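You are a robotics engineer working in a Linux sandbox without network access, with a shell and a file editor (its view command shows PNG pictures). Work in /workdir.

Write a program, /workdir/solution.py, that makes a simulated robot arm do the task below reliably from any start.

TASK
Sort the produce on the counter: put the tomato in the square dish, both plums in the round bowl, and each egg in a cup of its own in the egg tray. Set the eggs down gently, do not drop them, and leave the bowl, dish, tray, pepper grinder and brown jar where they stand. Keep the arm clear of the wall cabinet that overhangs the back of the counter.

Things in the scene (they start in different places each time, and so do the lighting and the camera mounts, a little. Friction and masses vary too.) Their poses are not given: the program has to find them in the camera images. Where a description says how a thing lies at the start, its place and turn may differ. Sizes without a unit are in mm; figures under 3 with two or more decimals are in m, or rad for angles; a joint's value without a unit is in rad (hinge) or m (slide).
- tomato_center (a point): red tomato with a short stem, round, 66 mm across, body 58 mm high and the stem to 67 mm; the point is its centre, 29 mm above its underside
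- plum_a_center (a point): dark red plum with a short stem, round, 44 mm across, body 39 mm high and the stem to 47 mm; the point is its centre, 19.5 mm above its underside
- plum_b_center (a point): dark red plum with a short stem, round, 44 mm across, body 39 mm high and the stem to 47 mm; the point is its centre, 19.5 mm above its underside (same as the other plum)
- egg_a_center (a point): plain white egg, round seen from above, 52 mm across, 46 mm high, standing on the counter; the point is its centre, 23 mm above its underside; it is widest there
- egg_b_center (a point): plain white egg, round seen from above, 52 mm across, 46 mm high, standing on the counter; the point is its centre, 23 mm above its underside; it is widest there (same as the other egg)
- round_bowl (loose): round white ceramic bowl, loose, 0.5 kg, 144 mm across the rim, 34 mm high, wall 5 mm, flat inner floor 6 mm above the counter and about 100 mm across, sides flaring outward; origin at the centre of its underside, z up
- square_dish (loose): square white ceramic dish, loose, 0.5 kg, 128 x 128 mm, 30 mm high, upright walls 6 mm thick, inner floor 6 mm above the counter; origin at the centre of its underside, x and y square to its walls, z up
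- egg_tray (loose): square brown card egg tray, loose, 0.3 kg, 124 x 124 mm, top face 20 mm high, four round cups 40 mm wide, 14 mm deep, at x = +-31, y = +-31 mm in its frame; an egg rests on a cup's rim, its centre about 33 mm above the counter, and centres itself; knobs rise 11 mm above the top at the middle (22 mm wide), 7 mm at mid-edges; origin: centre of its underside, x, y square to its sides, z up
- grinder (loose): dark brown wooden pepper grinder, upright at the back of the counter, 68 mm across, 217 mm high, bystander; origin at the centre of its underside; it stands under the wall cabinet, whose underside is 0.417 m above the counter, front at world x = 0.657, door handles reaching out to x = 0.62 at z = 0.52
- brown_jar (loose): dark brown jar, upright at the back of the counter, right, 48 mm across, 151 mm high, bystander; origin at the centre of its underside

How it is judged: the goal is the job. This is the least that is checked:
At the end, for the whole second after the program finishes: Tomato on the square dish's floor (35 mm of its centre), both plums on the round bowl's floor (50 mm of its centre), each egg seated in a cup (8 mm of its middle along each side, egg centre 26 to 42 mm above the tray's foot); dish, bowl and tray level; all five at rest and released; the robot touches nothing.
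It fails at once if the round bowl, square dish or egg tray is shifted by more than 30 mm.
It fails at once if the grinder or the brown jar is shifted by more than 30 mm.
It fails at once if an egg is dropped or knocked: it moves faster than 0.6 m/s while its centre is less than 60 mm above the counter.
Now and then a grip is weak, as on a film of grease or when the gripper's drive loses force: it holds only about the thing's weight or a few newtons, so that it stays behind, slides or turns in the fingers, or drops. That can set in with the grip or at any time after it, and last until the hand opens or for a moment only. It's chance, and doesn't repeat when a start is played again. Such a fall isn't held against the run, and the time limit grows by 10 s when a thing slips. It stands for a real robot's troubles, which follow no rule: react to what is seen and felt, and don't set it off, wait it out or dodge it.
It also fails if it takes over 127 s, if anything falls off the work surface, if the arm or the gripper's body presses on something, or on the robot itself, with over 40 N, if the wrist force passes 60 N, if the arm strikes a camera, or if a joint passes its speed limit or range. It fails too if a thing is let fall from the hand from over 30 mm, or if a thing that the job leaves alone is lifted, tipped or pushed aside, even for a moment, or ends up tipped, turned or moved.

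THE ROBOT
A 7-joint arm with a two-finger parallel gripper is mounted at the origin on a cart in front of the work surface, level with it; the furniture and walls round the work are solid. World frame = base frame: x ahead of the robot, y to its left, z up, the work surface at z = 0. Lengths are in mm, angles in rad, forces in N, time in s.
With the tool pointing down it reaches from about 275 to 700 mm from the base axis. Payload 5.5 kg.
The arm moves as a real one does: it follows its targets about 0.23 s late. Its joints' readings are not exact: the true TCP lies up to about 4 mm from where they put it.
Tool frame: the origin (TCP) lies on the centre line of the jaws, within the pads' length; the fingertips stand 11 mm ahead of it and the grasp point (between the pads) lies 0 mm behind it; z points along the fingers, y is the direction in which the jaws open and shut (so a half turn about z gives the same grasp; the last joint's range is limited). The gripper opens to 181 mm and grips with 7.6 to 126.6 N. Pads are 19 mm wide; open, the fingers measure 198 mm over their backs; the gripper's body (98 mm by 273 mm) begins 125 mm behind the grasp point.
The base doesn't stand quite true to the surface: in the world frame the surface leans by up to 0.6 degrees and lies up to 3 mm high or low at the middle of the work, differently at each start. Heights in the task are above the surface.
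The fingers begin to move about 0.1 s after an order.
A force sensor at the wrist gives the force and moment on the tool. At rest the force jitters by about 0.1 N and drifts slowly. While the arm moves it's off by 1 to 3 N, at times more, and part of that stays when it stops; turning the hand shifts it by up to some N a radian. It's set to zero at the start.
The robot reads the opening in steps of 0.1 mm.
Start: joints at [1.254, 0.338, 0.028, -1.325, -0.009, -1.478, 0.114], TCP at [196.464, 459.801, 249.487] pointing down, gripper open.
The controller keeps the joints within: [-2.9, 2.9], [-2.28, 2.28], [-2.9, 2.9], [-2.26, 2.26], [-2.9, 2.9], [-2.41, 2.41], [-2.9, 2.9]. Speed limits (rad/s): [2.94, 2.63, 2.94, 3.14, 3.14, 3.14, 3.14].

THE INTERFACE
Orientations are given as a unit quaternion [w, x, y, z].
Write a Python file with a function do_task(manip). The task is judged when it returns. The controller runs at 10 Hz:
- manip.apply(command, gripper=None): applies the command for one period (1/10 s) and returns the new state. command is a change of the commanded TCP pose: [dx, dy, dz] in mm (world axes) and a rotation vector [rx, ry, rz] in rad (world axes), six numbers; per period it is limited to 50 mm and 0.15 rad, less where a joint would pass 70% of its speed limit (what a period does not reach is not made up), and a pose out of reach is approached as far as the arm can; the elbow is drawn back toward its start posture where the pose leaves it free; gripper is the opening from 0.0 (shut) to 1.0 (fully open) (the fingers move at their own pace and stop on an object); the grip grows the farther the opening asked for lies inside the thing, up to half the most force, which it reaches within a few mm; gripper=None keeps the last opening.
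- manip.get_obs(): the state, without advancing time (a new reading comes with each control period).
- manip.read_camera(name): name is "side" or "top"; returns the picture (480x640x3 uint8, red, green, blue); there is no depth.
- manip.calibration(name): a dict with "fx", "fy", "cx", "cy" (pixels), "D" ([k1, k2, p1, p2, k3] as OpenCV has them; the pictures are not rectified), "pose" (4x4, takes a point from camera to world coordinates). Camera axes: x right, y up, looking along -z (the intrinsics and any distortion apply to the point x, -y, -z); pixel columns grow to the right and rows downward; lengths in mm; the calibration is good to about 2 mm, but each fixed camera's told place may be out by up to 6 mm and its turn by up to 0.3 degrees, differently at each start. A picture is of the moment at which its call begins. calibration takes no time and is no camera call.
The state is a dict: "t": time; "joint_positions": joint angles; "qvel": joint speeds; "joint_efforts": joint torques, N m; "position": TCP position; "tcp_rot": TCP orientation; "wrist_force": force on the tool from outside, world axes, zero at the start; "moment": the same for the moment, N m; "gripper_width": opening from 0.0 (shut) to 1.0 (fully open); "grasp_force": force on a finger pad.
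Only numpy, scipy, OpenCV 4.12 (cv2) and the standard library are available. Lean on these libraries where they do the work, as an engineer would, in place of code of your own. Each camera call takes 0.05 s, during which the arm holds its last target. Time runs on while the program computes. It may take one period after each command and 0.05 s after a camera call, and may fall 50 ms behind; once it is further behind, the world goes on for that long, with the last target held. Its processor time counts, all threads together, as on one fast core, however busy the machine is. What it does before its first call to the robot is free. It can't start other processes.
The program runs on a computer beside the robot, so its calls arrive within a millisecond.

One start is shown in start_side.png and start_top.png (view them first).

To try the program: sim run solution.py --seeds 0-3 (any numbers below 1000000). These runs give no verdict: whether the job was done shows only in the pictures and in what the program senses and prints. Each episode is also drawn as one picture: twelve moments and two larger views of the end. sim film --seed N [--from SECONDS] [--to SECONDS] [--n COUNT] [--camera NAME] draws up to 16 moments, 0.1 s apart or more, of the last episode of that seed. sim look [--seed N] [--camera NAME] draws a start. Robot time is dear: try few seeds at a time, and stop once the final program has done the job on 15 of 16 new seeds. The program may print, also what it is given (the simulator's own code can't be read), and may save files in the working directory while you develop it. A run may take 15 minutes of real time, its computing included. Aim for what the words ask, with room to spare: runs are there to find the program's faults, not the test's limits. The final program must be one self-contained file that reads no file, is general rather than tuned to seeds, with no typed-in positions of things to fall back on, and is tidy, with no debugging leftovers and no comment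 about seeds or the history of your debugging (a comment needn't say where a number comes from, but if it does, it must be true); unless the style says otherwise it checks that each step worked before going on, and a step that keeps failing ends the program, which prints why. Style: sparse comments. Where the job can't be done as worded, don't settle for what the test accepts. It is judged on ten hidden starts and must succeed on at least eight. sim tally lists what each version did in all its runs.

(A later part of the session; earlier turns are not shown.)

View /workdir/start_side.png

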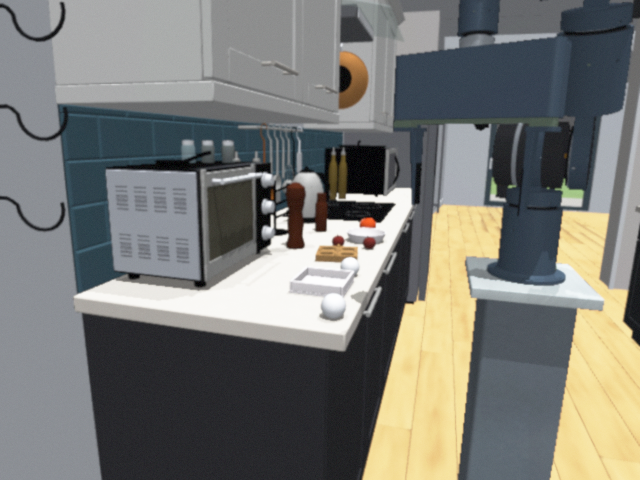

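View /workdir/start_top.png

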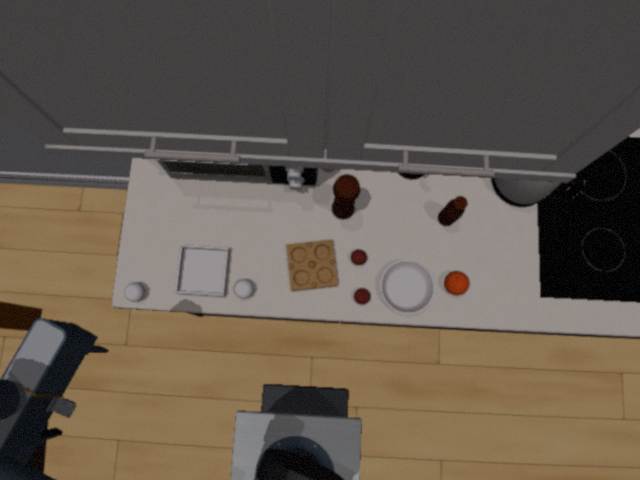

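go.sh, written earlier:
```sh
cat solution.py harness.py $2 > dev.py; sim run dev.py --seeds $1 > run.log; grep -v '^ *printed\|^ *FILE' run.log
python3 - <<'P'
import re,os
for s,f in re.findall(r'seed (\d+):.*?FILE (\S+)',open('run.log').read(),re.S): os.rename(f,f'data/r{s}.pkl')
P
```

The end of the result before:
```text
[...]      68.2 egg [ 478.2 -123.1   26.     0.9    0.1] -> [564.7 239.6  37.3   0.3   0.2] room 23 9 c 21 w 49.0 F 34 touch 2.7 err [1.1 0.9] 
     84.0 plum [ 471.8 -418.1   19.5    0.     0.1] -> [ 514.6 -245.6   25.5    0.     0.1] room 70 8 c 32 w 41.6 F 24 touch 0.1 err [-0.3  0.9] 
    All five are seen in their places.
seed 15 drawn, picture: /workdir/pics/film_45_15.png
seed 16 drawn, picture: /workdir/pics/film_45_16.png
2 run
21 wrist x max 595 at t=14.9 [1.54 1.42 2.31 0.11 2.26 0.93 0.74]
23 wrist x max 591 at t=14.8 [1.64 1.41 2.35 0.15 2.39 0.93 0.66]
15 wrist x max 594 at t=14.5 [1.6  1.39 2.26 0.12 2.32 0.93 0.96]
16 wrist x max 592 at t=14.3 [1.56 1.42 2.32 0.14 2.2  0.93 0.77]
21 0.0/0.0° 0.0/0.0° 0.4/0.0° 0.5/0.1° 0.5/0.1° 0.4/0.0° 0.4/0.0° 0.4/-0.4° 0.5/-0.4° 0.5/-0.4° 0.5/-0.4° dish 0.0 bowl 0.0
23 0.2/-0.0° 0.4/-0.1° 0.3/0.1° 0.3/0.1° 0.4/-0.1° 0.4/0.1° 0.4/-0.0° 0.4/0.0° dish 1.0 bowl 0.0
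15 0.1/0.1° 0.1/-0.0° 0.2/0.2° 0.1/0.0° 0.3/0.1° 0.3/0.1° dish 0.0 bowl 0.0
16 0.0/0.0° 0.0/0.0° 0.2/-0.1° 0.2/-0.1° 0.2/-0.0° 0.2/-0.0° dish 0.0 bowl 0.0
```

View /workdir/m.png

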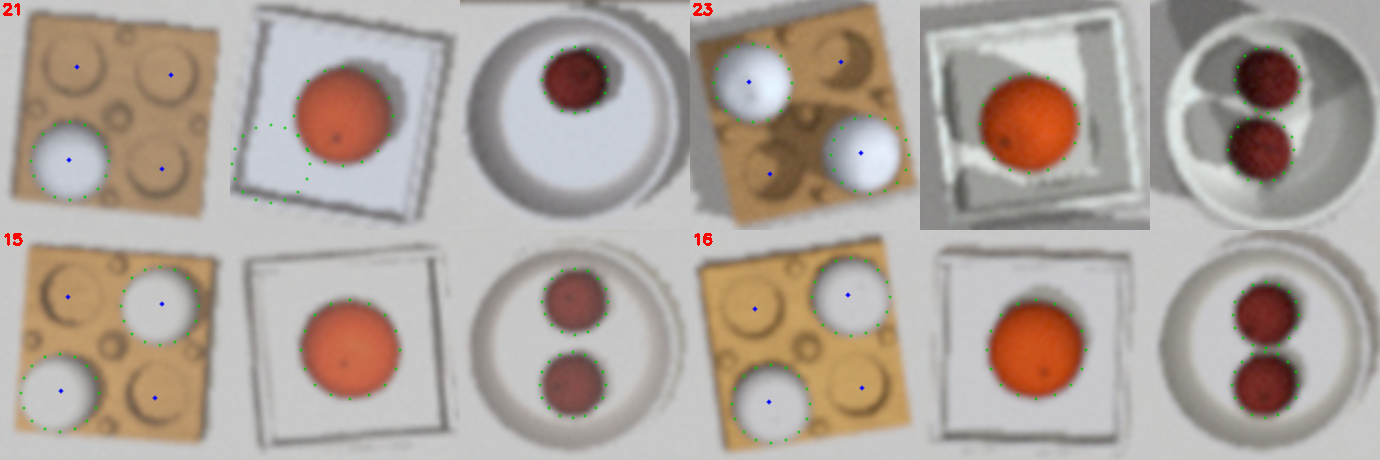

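```bash
cd /workdir; python3 plot.py 23 115.6 117 | cut -c1-400; python3 plot.py 16 63.6 66 | cut -c1-90; python3 plot.py 15 31.9 33.3 | cut -c1-90; python3 - <<'E'
import pickle
from solution import *
d=pickle.load(open(f'data/r21.pkl','rb'))
cv2.imwrite('m.png',cv2.resize(np.hstack([d['views'][-3][1],d['end'][0],d['end'][1]]),None,fx=1,fy=1)[...,::-1])
E
```

View /workdir/m.png

```text

115.7 dz  14.5 p  555.7  297.4  40.8 F  -2.8  -6.7  -0.9 g 52.2 w 52.2 gf 0.0
115.8 dz  14.5 p  557.7  299.3  53.3 F  -1.4  -5.7   0.1 g 52.2 w 52.2 gf 0.0
115.9 dz  11.9 p  559.2  300.8  67.6 F  -1.7  -5.7   1.1 g 52.2 w 52.2 gf 0.0
116.0 dz   7.9 p  559.5  301.2  80.9 F  -2.4  -6.3   0.7 g 52.2 w 52.2 gf 0.0
116.1 dz   4.0 p  559.9  301.6  92.3 F  -1.2  -6.5   1.4 g 52.2 w 52.2 gf 0.0
116.2 dz   1.3 p  560.2  301.9 100.3 F  -1.5  -5.4   1.3 g 52.2 w 52.2 gf 0.0
116.3 dz   0.2 p  560.0  301.7 104.7 F  -1.9  -5.7   1.2 g 52.2 w 52.2 gf 0.0
116.4 dz   0.6 p  558.9  301.4 106.6 F  -1.5  -5.5   1.1 g 52.2 w 52.2 gf 0.0
116.5 dz   1.1 p  556.4  301.9 108.2 F  -1.6  -5.8   0.1 g 52.2 w 52.2 gf 0.0
116.6 dz   1.7 p  552.5  303.6 111.4 F   0.3  -5.8   2.0 g 52.2 w 52.2 gf 0.0
116.7 dz   2.1 p  541.7  302.6 113.0 F   0.4  -6.4   1.1 g 52.2 w 52.2 gf 0.0
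116.8 dz   2.3 p  524.0  302.2 113.9 F  -0.1  -5.8   0.7 g 52.2 w 52.2 gf 0.0
116.9 dz   2.3 p  501.8  304.9 115.5 F  -0.8  -4.7  -0.6 g 52.2 w 52.2 gf 0.0
117.0 dz   2.3 p  478.2  307.7 117.5 F  -1.0  -5.3   0.4 g 52.2 w 52.2 gf 0.0
[(7.9, 9), (8.0, 10), (8.1, 13), (15.3, 9), (15.4, 14), (15.5, 15), (15.6, 17), (29.3, 10), (29.4, 11), (29.5, 9), (56.7, 8), (56.8, 12), (56.9, 12), (57.0, 11), (108.3, -12), (108.4, -20), (108.6, -7), (114.5, 10), (114.6, 12), (114.7, 12)]

63.7 dz  -0.5 p  462.9 -245.2  33.8 F  -2.8   2.0  -0.8 g 40.1 w 41.3 gf 11.9
63.8 dz  -0.5 p  462.9 -245.2  33.3 F  -2.8   2.0  -0.9 g 40.1 w 41.3 gf 11.9
63.9 dz  -0.5 p  463.1 -245.3  32.9 F  -2.7   1.8   0.1 g 40.1 w 41.3 gf 11.9
64.0 dz  -0.5 p  463.1 -245.2  32.4 F  -2.8   1.7   0.3 g 40.1 w 41.1 gf 11.9
64.1 dz  -0.5 p  463.1 -245.2  31.9 F  -2.9   1.7  -0.0 g 39.9 w 41.1 gf 11.9
64.2 dz  -0.5 p  463.0 -245.1  31.4 F  -3.0   1.9  -0.0 g 39.9 w 41.1 gf 11.9
64.3 dz  -0.5 p  463.0 -245.1  30.8 F  -2.9   1.9   0.0 g 39.9 w 41.1 gf 11.9
64.4 dz  -0.5 p  463.0 -245.1  30.3 F  -3.0   1.8  -0.0 g 39.9 w 41.1 gf 11.9
64.5 dz  -0.5 p  463.0 -245.1  29.8 F  -2.8   2.0   0.2 g 39.9 w 41.1 gf 11.9
64.6 dz  -0.5 p  463.0 -245.1  29.3 F  -3.1   1.8   0.1 g 39.9 w 41.1 gf 11.9
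64.7 dz  -0.4 p  463.0 -245.1  28.8 F  -2.6   2.0   0.3 g 39.9 w 41.1 gf 11.9
64.8 dz   0.0 p  462.9 -245.2  28.4 F  -3.0   2.2   0.1 g 39.9 w 41.1 gf 11.9
64.9 dz   0.0 p  462.8 -245.2  28.0 F  -2.9   2.1   0.5 g 39.9 w 41.1 gf 11.9
65.0 dz   0.0 p  462.9 -245.2  27.9 F  -2.9   2.2   0.3 g 41.1 w 41.1 gf 11.9
65.1 dz   0.0 p  463.0 -245.2  27.9 F  -3.1   2.0   0.4 g 45.3 w 41.3 gf 7.5
65.2 dz   0.0 p  463.0 -245.1  27.8 F  -3.1   2.3  -0.5 g 49.4 w 44.7 gf 0.0
65.3 dz   0.0 p  463.0 -245.1  27.8 F  -3.1   2.3  -0.6 g 53.5 w 48.8 gf 0.0
65.4 dz   0.0 p  463.0 -245.0  27.7 F  -3.1   2.3  -0.7 g 53.5 w 52.8 gf 0.0
65.5 dz   0.0 p  463.0 -244.9  27.7 F  -3.0   2.2  -0.8 g 53.5 w 53.4 gf 0.0
65.6 dz   0.0 p  463.0 -244.9  27.6 F  -2.8   2.4  -0.7 g 53.5 w 53.5 gf 0.0
65.7 dz   1.4 p  462.5 -245.5  27.7 F  -3.1   2.2  -0.7 g 53.5 w 53.5 gf 0.0
65.8 dz   4.2 p  462.1 -246.1  27.8 F  -3.2   2.3  -1.0 g 53.5 w 53.5 gf 0.0
65.9 dz   8.3 p  461.0 -245.7  27.6 F  -3.2   2.2  -1.5 g 53.5 w 53.5 gf 0.0
66.0 dz  12.5 p  457.8 -242.2  29.2 F  -3.4   3.0  -1.9 g 53.5 w 53.5 gf 0.0
[(8.0, 10), (8.1, 10), (8.2, 12), (15.3, 15), (15.4, 19), (15.5, 22), (31.3, 14), (31.4, 1

31.9 dz   1.4 p  482.6 -254.1  36.0 F  -0.7   0.4   0.6 g 64.0 w 64.0 gf 0.0
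32.0 dz   4.2 p  482.5 -254.1  36.0 F  -0.7   0.3   0.7 g 64.0 w 64.0 gf 0.0
32.1 dz   8.4 p  481.7 -253.8  36.2 F  -0.6   0.7   0.7 g 64.0 w 64.0 gf 0.0
32.2 dz  12.5 p  480.9 -253.1  39.2 F  -0.5  -0.2  -0.1 g 64.0 w 64.0 gf 0.0
32.3 dz  13.9 p  482.0 -253.0  48.2 F  -0.4   0.6  -0.3 g 64.0 w 64.0 gf 0.0
32.4 dz  12.5 p  483.6 -253.0  61.2 F  -1.0  -0.7  -0.7 g 64.0 w 64.0 gf 0.0
32.5 dz   8.4 p  484.8 -253.5  75.0 F   0.2   0.2   1.0 g 64.0 w 64.0 gf 0.0
32.6 dz   4.2 p  485.1 -254.2  86.6 F  -0.7   0.3   0.8 g 64.0 w 64.0 gf 0.0
32.7 dz   1.4 p  484.9 -254.5  94.6 F  -1.1   0.2   0.4 g 64.0 w 64.0 gf 0.0
32.8 dz   0.1 p  484.4 -254.5  99.1 F  -0.9   0.3   0.8 g 64.0 w 64.0 gf 0.0
32.9 dz   0.3 p  483.6 -254.2 101.1 F  -0.5   0.3   0.7 g 64.0 w 64.0 gf 0.0
33.0 dz   0.7 p  482.1 -254.3 102.5 F  -0.2   1.0   0.5 g 64.0 w 64.0 gf 0.0
33.1 dz   1.0 p  480.8 -255.9 105.4 F  -0.1  -0.5   1.1 g 64.0 w 64.0 gf 0.0
33.2 dz   1.2 p  475.5 -255.7 107.4 F   0.5   0.9   1.3 g 64.0 w 64.0 gf 0.0
[(8.2, 10), (8.3, 11), (8.4, 12), (17.0, 9), (17.1, 14), (17.2, 14), (17.3, 15), (17.4, 7)
```

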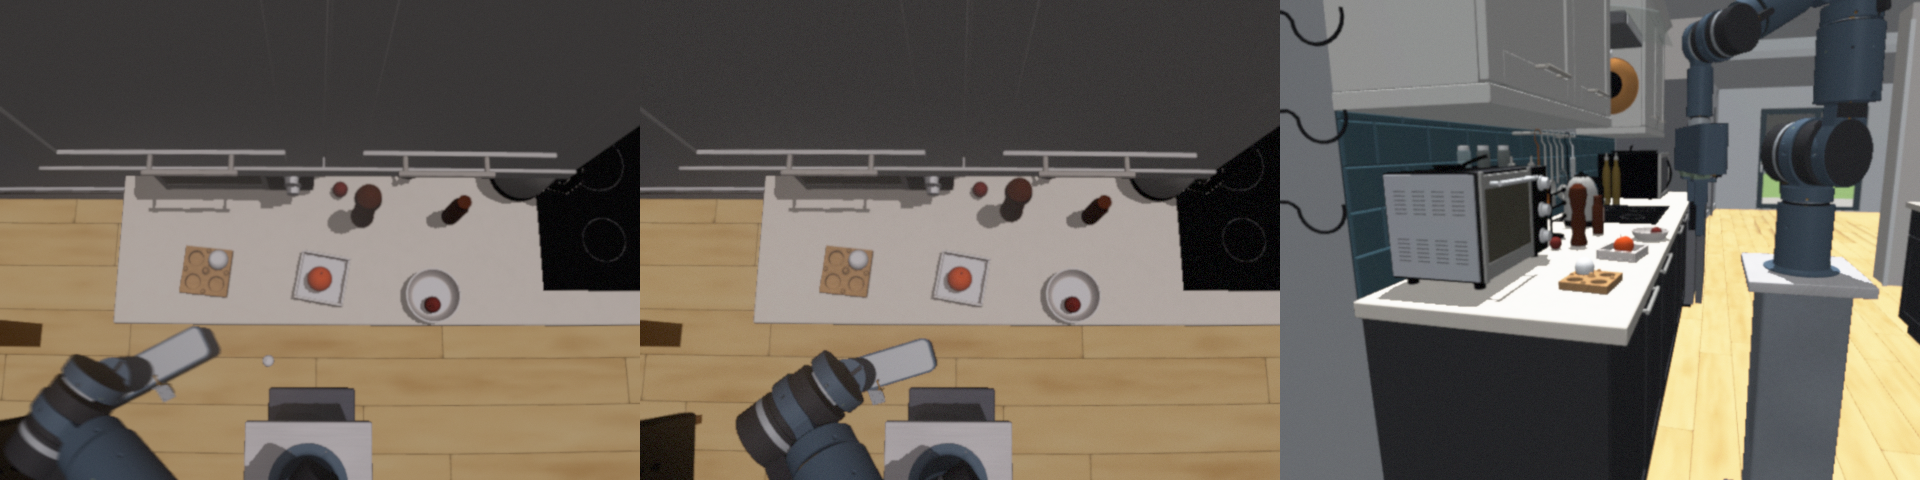

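```bash
cd /workdir; python3 plot.py 23 107.9 108.8 | cut -c1-90; python3 - <<'E'
import pickle
from common import *
from solution import *
d=load(21)
for a,b in (((146,172),(1491-1280,183)),((233,174),(1546-1280,178))):
    r=least_squares(lambda p:np.r_[proj(d['top_cal'],p)-a,proj(d['side_cal'],p)-b],[700,200,200]);print(r.x,r.fun.round(1))
for s in [23,1,2,3,4,5,6,7,8,9,10,11,15,16]:
    L=pickle.load(open(f'data/r{s}.pkl','rb'))['log']
    P=np.array([Rotation.from_quat(o['tcp_rot'],scalar_first=True).apply(BODY)+o['position'] for _,_,o in L]);i=np.unravel_index(P[...,0].argmax(),P.shape[:2]);print(s,P[i].round(),round(L[i[0]][2]['t'],1))
cv2.imwrite('m.png',np.hstack([cv2.resize(d['top'][0][130:230,120:320],None,fx=4,fy=4,interpolation=cv2.INTER_CUBIC),cv2.resize(d['side'][0][150:250,180:310],None,fx=4,fy=4,interpolation=cv2.INTER_CUBIC)])[...,::-1])
E
```

```text

108.0 dz   6.4 p  716.3   46.0  25.1 F  -2.1  -5.4   0.8 g 40.2 w 40.9 gf 34.5
108.1 dz   7.8 p  715.7   45.9  27.9 F  -2.5  -5.4   0.6 g 40.2 w 40.9 gf 34.5
108.2 dz   8.5 p  716.6   46.1  35.4 F  -1.8  -6.3   1.7 g 40.2 w 40.9 gf 34.5
108.3 dz   8.5 p  717.1   46.5  44.4 F  -8.0  -7.0 -11.6 g 40.2 w 40.9 gf 34.6
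108.4 dz   8.5 p  712.5   46.0  49.2 F -16.7  -7.5 -20.4 g 40.2 w 40.9 gf 34.5
108.5 dz   7.8 p  710.1   46.4  55.2 F -29.9  -7.2  -6.6 g 40.2 w 40.9 gf 34.3
108.6 dz   6.4 p  708.8   46.4  62.4 F -29.4  -5.4  -7.1 g 40.2 w 40.9 gf 32.5
108.7 dz   4.3 p  709.1   46.7  70.5 F -40.8  -4.7  -4.2 g 40.2 w 40.9 gf 33.5
108.8 dz   2.1 p  708.8   46.8  76.6 F -42.6  -3.2  -1.4 g 40.2 w 40.9 gf 33.5
[(7.9, 9), (8.0, 10), (8.1, 13), (15.3, 9), (15.4, 14), (15.5, 15), (15.6, 17), (29.3, 10)
[728.78120206 377.00438253 248.84450722] [-0.1 -0.2  0.2  0.1]
[703.94310441 169.35702894 256.29486173] [ 2.8  7.5 -9.  -3. ]
23 [700. 183. 233.] 105.0
1 [646. 125. 154.] 7.1
2 [660.  57. 226.] 20.7
3 [647. 224. 154.] 6.8
4 [635.  73. 224.] 96.1
5 [ 626. -398.  159.] 14.4
6 [643. 437. 157.] 7.4
7 [ 634. -358.  236.] 45.3
8 [663. 177. 239.] 90.2
9 [ 615. -478.  160.] 15.6
10 [643. 104. 155.] 7.0
11 [643. -17. 240.] 67.9
15 [ 682. -180.  242.] 23.6
16 [686. 279. 227.] 26.8
```

```bash
cd /workdir; python3 - <<'E'
s=open('solution.py').read()
def rep(a,b):
    global s
    assert s.count(a)==1,a
    s=s.replace(a,b)
rep("APPLIANCE_X = 715.0\nLANE_X = 595.0\n","APPLIANCE_X = 688.0  # the gripper's body stays in front of the oven's knobs\nLANE_X = 595.0\n")
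rep("APPLIANCE_X + 20","APPLIANCE_X + 60")
rep('''        cost = (0.1 * (22 - room).clip(0) ** 2 + (20 - self.body_clearance(poses)).clip(0) ** 2 + raised ** 2
                + abs(poses[:, 3]) + 6 * poses[:, 4] + 1000 * (twist > 2.3))
''','''        body = self.body_clearance(poses)
        cost = (0.1 * (22 - room).clip(0) ** 2 + 0.5 * (25 - body).clip(0) ** 2 + raised ** 2
                + abs(poses[:, 3]) + 6 * poses[:, 4])
        cost[(room < 2) | (body < 10) | (raised > 9) | (twist > 2.3)] = np.inf
''')
rep("            yield xy, 0.3 * max(8 - gap, 0) ** 2 + 0.15 * (30 - gap)","            yield xy, 0.3 * max(8 - gap, 0) ** 2 + 0.15 * (30 - gap) if gap > -4 else np.inf")
rep('''        spots = home.world({"tomato": np.zeros((1, 2)), "plum": 26 * directions(12), "egg": CUPS}[item.kind])
        for xy in spots:
''','''        for xy in home.world({"tomato": np.zeros((1, 2)), "plum": 26 * directions(12), "egg": CUPS}[item.kind]):
''')
rep('"""Free resting places','"""Resting places')
rep('''        return norm(item.xy - self.fixtures[HOME[item.kind]].xy) < {"tomato": 28, "plum": 44}[item.kind]
''','''        home = self.fixtures[HOME[item.kind]].xy
        if item.kind == "tomato":
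            return norm(item.xy - home) < 28
        # A lone plum in the middle of the bowl leaves no room for the other.
        waiting = any(p.kind == "plum" and norm(p.xy - home) >= 44 for p in self.produce)
        return 16 * waiting <= norm(item.xy - home) < 44
''')
rep('''        tops = [p.base + HEIGHT[p.kind] for p in rest if gap(poses, p).min() < 20]
        poses[:, 2] = max(tops + [34]) + 15 + hang
''','''        tops = [p.base + HEIGHT[p.kind] - 0.5 * (gap(poses, p) - 15).clip(0) for p in rest]
        poses[:, 2] = np.max(tops, axis=0, initial=34) + 15 + hang
''')
rep('''            tries[kind] += 1
''','''            if np.isinf(move.cost):
                raise Failure(f"the {kind} cannot be moved without hitting something")
            tries[kind] += 1
''')
open('solution.py','w').write(s)
E
cat > dry.py <<'E'
from common import load
from solution import *
import time
class M:
    def __init__(s,d):s.d=d;s.i=0
    def calibration(s,n):return s.d['top_cal']
    def get_obs(s):return s.d['obs']
    def read_camera(s,n):s.i+=1;return s.d['top'][s.i%4]
Job.calibrate=lambda s:None
for s in range(24):
    j=Job(M(load(s)));j.survey();sc=j.scene;o=[];y=-300
    while u:=[i for i in sc.produce if not sc.is_sorted(i)]:
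        m=min(map(sc.transfer,u),key=lambda m:m.cost+.03*abs(m.pick[1]-y));r=sc.carry_route(m)
        for L in LOOKOUTS: sc.route(L,with_z(m.pick,105));sc.route(with_z(m.drop,105),L)
        o.append('%s %.0f/%.0f b%.0f'%(m.item.kind[0],m.pick_room,m.drop_room,sc.body_clearance(r).min()));m.item.xy=m.drop[:2];m.item.base=sc.rest_height(m.item.xy);y=m.drop[1]
    print(s,*o,sep=' | ')
E
python3 dry.py && bash go.sh 100-107; S=$(seq 100 107); python3 ends.py $S; python3 moved.py $S
```

View /workdir/m.png

```text
0
1
2
3
4
5
6
7
8
9
10
11
12
13
14
15
16
17
18
19
20
21
22
23
seed 100: ran (97.39 s, 1.54 s of it while the program computed)
  peaks (forces smoothed over 0.04 s; joint_speed as a share of its limit): {'wrist_N': 16.89, 'joint_speed': 0.48}
      9.2 cal [610. 330.] [ -6.4 -13.5] 1.1
     17.2 cal [ 590. -330.] [-7.7 -7.8] 2.0
     19.0 tomato [476.5 -97.9  27.    0.    0. ] -> [519.5 246.9  33.    0.5   0. ] room 28 22 c 1 w 62.2 F 38 touch 0.4 err [0.9 0.3] 
     38.3 RESYNC [ 0.6 -0.9  0.6]
     33.8 egg [547.5 390.5  26.    0.    0.2] -> [ 448.3 -280.2   37.     0.     0.3] room 46 10 c 19 w 48.8 F 29 touch 2.0 err [ 1.2 -1. ] 
     55.0 RESYNC [-2.6  1.3 -1.4]
     50.5 egg [ 551.6 -108.    26.    -0.1    0.2] -> [ 510.3 -218.2   37.7   -0.1    0.3] room 40 10 c 19 w 48.8 F 11 touch None err [-0.3  0.1] 
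     69.9 RESYNC [2.6 0.4 1.1]
     65.2 plum [ 480.1 -388.7   19.5    0.     0.2] -> [496.8  36.9  25.5   0.    0.3] room 47 9 c 19 w 41.0 F 36 touch -0.7 err [ 0.1 -0.7] 
     81.6 plum [462.  145.1  19.5   0.5   0. ] -> [548.8  36.9  25.5   0.    0.1] room 21 8 c 24 w 41.8 F 37 touch -0.6 err [2.3 0.4] 
    All five are seen in their places.
seed 101: ran (101.08 s, 1.53 s of it while the program computed)
  peaks (forces smoothed over 0.04 s; joint_speed as a share of its limit): {'wrist_N': 19.39, 'joint_speed': 0.44}
      9.6 cal [620. 340.] [-3.1 -4.8] -0.9
     17.8 cal [ 600. -380.] [-4.4  1. ] 2.1
     19.8 tomato [ 467.7 -469.3   27.    -0.7    0.2] -> [ 531.9 -271.4   33.    -0.7    0.2] room 90 21 c 3 w 61.9 F 36 touch -0.7 err [0.4 1.7] 
    egg: the grip does not feel firm
     34.7 egg [ 562.7 -125.3   26.     0.1    0.2] -> [541.7 316.7  38.    0.1   0.3] room 43 11 c 18 w 49.5 F 2 w 48.8 F 31 touch 1.2 err [-0.3  0.8] 
     52.0 egg [525.6 162.6  26.   -1.3   0.1] -> [493.5 243.4  37.3  -1.3   0.1] room 43 11 c 16 w 48.7 F 28 touch 0.2 err [0.9 0.9] 
     67.7 plum [464.7 458.8  19.5   0.    0. ] -> [516.2  20.7  25.5   0.    0. ] room 92 8 c 19 w 41.6 F 24 touch 0.0 err [-0.1  0.8] 
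    plum: the grip does not feel firm
     83.3 plum [ 456.9 -142.7   19.5    0.     0. ] -> [464.2  20.7  25.5   0.    0. ] room 40 8 c 22 w 42.0 F 3 w 41.0 F 34 touch 0.3 err [-5.5  1.2] 
    All five are seen in their places.
seed 102: ran (97.57 s, 1.52 s of it while the program computed)
  peaks (forces smoothed over 0.04 s; joint_speed as a share of its limit): {'wrist_N': 13.96, 'joint_speed': 0.43}
      9.0 cal [600. 330.] [4.5 1.1] 2.2
     17.6 cal [ 620. -330.] [2.6 4.8] -1.0
     19.6 tomato [ 560.2 -443.    27.    -0.7    0.3] -> [475.4 328.7  33.   -0.7   0.3] room 65 20 c 5 w 61.8 F 29 touch 0.1 err [-1.3  0.7] 
     41.9 RESYNC [ 0.5 -0.3  0.6]
     37.4 egg [439.3 477.7  26.   -0.1   0.1] -> [509.  -78.3  37.   -0.1   0.1] room 52 10 c 17 w 49.8 F 30 touch 2.0 err [1.2 0.9] 
     53.2 egg [490.4 147.3  26.    1.3   0.1] -> [461.3  -4.8  37.3   1.3   0.1] room 96 11 c 17 w 49.9 F 33 touch 1.0 err [ 1.  -0.2] 
     67.8 plum [ 465.8 -177.5   19.5    0.     0. ] -> [ 458.5 -301.    25.5    0.     0. ] room 21 8 c 19 w 41.5 F 34 touch -0.5 err [1.4 0.4] 
     81.4 plum [ 553.6 -192.4   19.5    0.     0.2] -> [ 510.5 -301.    25.5    0.     0.1] room 25 8 c 25 w 40.9 F 33 touch -1.3 err [1.5 0.1] 
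    All five are seen in their places.
seed 103: ran (100.43 s, 1.58 s of it while the program computed)
  peaks (forces smoothed over 0.04 s; joint_speed as a share of its limit): {'wrist_N': 22.83, 'joint_speed': 0.42}
     10.0 cal [600. 300.] [-3.7  8.8] -0.2
     18.5 cal [ 610. -360.] [-5.5 13.9] -0.3
     20.5 plum [ 445.6 -181.    19.5    0.     0.1] -> [ 494.8 -279.9   25.5    0.     0.1] room 22 9 c 19 w 41.9 F 32 touch 2.6 err [ 3.5 -2.5] 
     33.7 tomato [488.7 428.   27.    0.    0. ] -> [497.7  -9.   33.    0.7   0. ] room 55 20 c 2 w 62.3 F 40 touch -0.6 err [-1.1 -2.2] 
     50.6 egg [ 559.5 -159.3   26.    -0.3    0.3] -> [449.1 241.6  37.7  -0.1   0.3] room 19 10 c 20 w 49.2 F 31 touch 1.6 err [1.1 2.1] 
     65.7 plum [482.3 114.6  19.5   0.    0.2] -> [ 546.8 -279.9   25.5    0.     0.2] room 27 8 c 29 w 40.9 F 28 touch 0.2 err [ 5.6 -0.4] 
     81.8 egg [ 473.4 -449.7   26.    -0.3    0.2] -> [519.  294.7  37.2  -0.3   0.2] room 69 9 c 20 w 49.5 F 23 touch 0.6 err [-0.9  1. ] 
    All five are seen in their places.
seed 104: ran (97.47 s, 1.52 s of it while the program computed)
  peaks (forces smoothed over 0.04 s; joint_speed as a share of its limit): {'wrist_N': 12.76, 'joint_speed': 0.43}
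      8.8 cal [590. 320.] [-10.5  -4.5] 3.1
     17.5 cal [ 600. -390.] [-12.   4.] 0.1
     19.5 tomato [ 556.9 -110.4   27.    -0.5    0.1] -> [ 538.8 -289.    33.    -0.5    0.2] room 45 21 c 3 w 63.9 F 32 touch -0.7 err [ 4.6 -0.4] 
     34.3 plum [ 461.2 -146.2   19.5    0.     0. ] -> [502.5 291.7  25.5   0.    0. ] room 62 8 c 19 w 41.1 F 36 touch 0.5 err [-0.  1.] 
     49.9 egg [452.7 174.6  26.   -1.3   0.1] -> [485.3  20.9  37.3  -1.3   0.1] room 27 10 c 17 w 49.2 F 4 touch 1.1 err [ 0.8 -0.2] 
     65.2 egg [ 465.2 -462.    26.     0.1    0.1] -> [532.7  94.7  37.    0.1   0.1] room 50 10 c 16 w 48.9 F 33 touch 2.2 err [-0.5 -0.4] 
     81.4 plum [538.3 389.4  19.5   0.5   0. ] -> [450.5 291.7  25.5   0.    0. ] room 24 8 c 23 w 41.5 F 23 touch -0.4 err [1.1 1.5] 
    All five are seen in their places.
seed 105: ran (95.9 s, 1.45 s of it while the program computed)
  peaks (forces smoothed over 0.04 s; joint_speed as a share of its limit): {'wrist_N': 16.67, 'joint_speed': 0.42}
      8.4 cal [620. 360.] [4.6 4.9] 4.6
     16.1 cal [ 600. -430.] [-2.5 10.9] 5.6
     18.1 egg [ 441.  -159.7   26.    -1.4    0.1] -> [ 488.4 -358.    37.9   -1.4    0.1] room 49 11 c 16 w 49.9 F 33 touch 1.6 err [ 2.1 -1.8] 
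     32.6 plum [ 518.6 -464.5   19.5    0.     0.3] -> [497.7 260.5  25.5   0.    0.3] room 46 9 c 19 w 41.7 F 25 touch -0.4 err [-2.  0.] 
     49.9 tomato [525.8 417.6  27.    0.    0. ] -> [481.8  -1.4  33.    0.7   0. ] room 44 22 c 1 w 62.8 F 28 touch -1.9 err [0.8 0.6] 
     65.7 egg [ 543.3 -200.    26.     0.     0.2] -> [ 545.9 -291.8   37.     0.     0.2] room 26 9 c 20 w 49.8 F 29 touch 2.1 err [-0.4 -1.8] 
     79.6 plum [503.  118.7  19.5   0.    0. ] -> [549.7 260.5  25.5   0.    0. ] room 26 8 c 22 w 41.9 F 32 touch 0.2 err [1.5 0.6] 
    All five are seen in their places.
seed 106: ran (96.55 s, 1.7 s of it while the program computed)
  peaks (forces smoothed over 0.04 s; joint_speed as a share of its limit): {'wrist_N': 17.6, 'joint_speed': 0.45}
      8.7 cal [600. 320.] [-5.3 -9.2] 3.7
     17.2 cal [ 600. -340.] [-9.6 -2.4] 0.2
     19.1 tomato [ 473.  -416.8   27.     0.7    0.1] -> [ 493.2 -276.    33.     0.7    0.1] room 43 20 c 3 w 62.9 F 33 touch -0.3 err [ 0.7 -1.3] 
     34.5 egg [ 438.9 -143.8   26.    -0.1    0.2] -> [465.2   3.8  37.   -0.1   0.2] room 22 9 c 18 w 49.5 F 26 touch 2.0 err [ 0.8 -1.1] 
     47.8 plum [549.9 137.5  19.5  -0.5   0.1] -> [477.2 245.7  25.5   0.    0.1] room 21 9 c 20 w 41.1 F 29 touch None err [ 0.9 -2.2] 
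     62.8 egg [517.5 368.6  26.    0.7   0. ] -> [516.6 -67.2  37.   -0.1   0. ] room 22 8 c 21 w 48.9 F 14 touch None err [0.8 0.3] 
     83.2 RESYNC [0.1 0.7 0.1]
     78.6 plum [ 569.9 -174.1   19.5   -0.1    0.2] -> [529.2 245.7  25.5   0.    0.2] room 18 8 c 27 w 41.8 F 34 touch -0.4 err [-1.  -0.4] 
    All five are seen in their places.
seed 107: ran (114.45 s, 1.75 s of it while the program computed)
  peaks (forces smoothed over 0.04 s; joint_speed as a share of its limit): {'wrist_N': 17.36, 'joint_speed': 0.46}
      9.4 cal [610. 320.] [-3.3 -9.9] 0.6
     17.1 cal [ 610. -310.] [-4.9 -3.4] 3.0
     19.0 tomato [ 457.  -433.1   27.     0.     0.1] -> [487.8 344.   33.   -0.5   0. ] room 34 21 c 2 w 63.9 F 31 touch 0.0 err [-0.7  2.8] 
     42.0 RESYNC [-0.3  0.  -0.4]
    egg: the grip does not feel firm
    egg: the grip does not feel firm
    egg: it could not be gripped
     36.5 egg [454.7 163.7  26.   -1.4   0.1] -> [ 454.9 -261.5   37.3   -1.4    0.1] room 50 11 c 17 w 50.3 F 3 w 50.3 F 3 err [-12. 172.] 
     49.4 egg [458.7 163.8  26.   -1.4   0.1] -> [ 454.9 -261.5   37.3   -1.4    0.1] room 49 11 c 17 w 49.5 F 25 touch 1.0 err [ 1.8 -1.8] 
     65.8 plum [ 569.4 -131.2   19.5    0.     0.3] -> [491.6  39.6  25.5   0.    0.3] room 46 9 c 19 w 41.7 F 26 touch 0.9 err [-0.6 -0. ] 
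     84.3 RESYNC [0.5 0.7 0.7]
     80.1 egg [442.9 -89.5  26.    0.3   0.2] -> [ 527.  -311.3   37.3    0.3    0.2] room 46 9 c 21 w 49.0 F 34 touch 0.9 err [ 1.  -1.5] 
    100.9 RESYNC [-0.3 -0.7 -0.1]
     95.3 plum [469.6 483.   19.5   0.    0. ] -> [543.6  39.6  25.5   0.    0. ] room 44 8 c 23 w 41.9 F 32 touch -0.6 err [-0.2  0.9] 
    All five are seen in their places.
seed 100 drawn, picture: /workdir/pics/film_53_100.png
seed 101 drawn, picture: /workdir/pics/film_53_101.png
seed 102 drawn, picture: /workdir/pics/film_53_102.png
seed 103 drawn, picture: /workdir/pics/film_53_103.png
seed 104 drawn, picture: /workdir/pics/film_53_104.png
seed 105 drawn, picture: /workdir/pics/film_53_105.png
seed 106 drawn, picture: /workdir/pics/film_53_106.png
seed 107 drawn, picture: /workdir/pics/film_53_107.png
8 run
100 wrist x max 593 at t=14.6 [1.63 1.48 2.28 0.19 2.22 0.93 1.66]
101 wrist x max 592 at t=15.3 [1.64 1.45 2.3  0.16 2.29 0.93 1.  ]
102 wrist x max 596 at t=14.5 [1.6  1.48 2.27 0.15 2.3  0.93 1.28]
103 wrist x max 594 at t=15.4 [1.61 1.48 2.24 0.12 2.29 0.93 1.71]
104 wrist x max 592 at t=14.4 [1.57 1.45 2.25 0.15 2.28 0.93 1.12]
105 wrist x max 590 at t=14.3 [1.64 1.42 2.32 0.18 2.34 0.93 1.69]
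106 wrist x max 594 at t=14.1 [1.6  1.49 2.26 0.15 2.25 0.93 1.59]
107 wrist x max 595 at t=14.9 [1.63 1.42 2.27 0.12 2.27 0.93 1.  ]
100 0.0/-0.0° 0.0/-0.1° 0.1/-0.1° 0.1/-0.1° 0.1/-0.1° 0.1/-0.1° dish 0.0 bowl 0.1
101 0.1/-0.0° 0.0/-0.1° 0.3/-0.1° 0.3/-0.1° 0.3/-0.1° 0.3/-0.1° dish 0.0 bowl 0.0
102 0.0/0.0° 0.0/0.0° 0.3/0.3° 0.2/0.3° 0.2/0.3° 0.2/0.3° dish 0.0 bowl 0.0
103 0.0/0.0° 0.0/0.0° 0.0/0.0° 0.0/0.0° 0.0/0.0° 0.2/0.1° dish 0.0 bowl 0.0
104 0.0/0.0° 0.0/0.0° 0.0/0.0° 0.2/0.1° 0.1/0.1° 0.2/0.2° dish 0.0 bowl 0.2
105 0.0/-0.0° 0.2/0.1° 0.2/0.1° 0.2/0.1° 0.3/-0.1° 0.3/-0.1° dish 0.0 bowl 0.0
106 0.0/-0.1° 0.0/-0.1° 0.3/0.1° 0.2/0.1° 0.4/0.3° 0.4/0.3° dish 0.4 bowl 2.4
107 0.4/0.1° 0.0/-0.0° 0.0/0.1° 0.8/0.1° 0.8/0.1° 1.2/0.1° 1.2/0.1° dish 0.0 bowl 0.0
```

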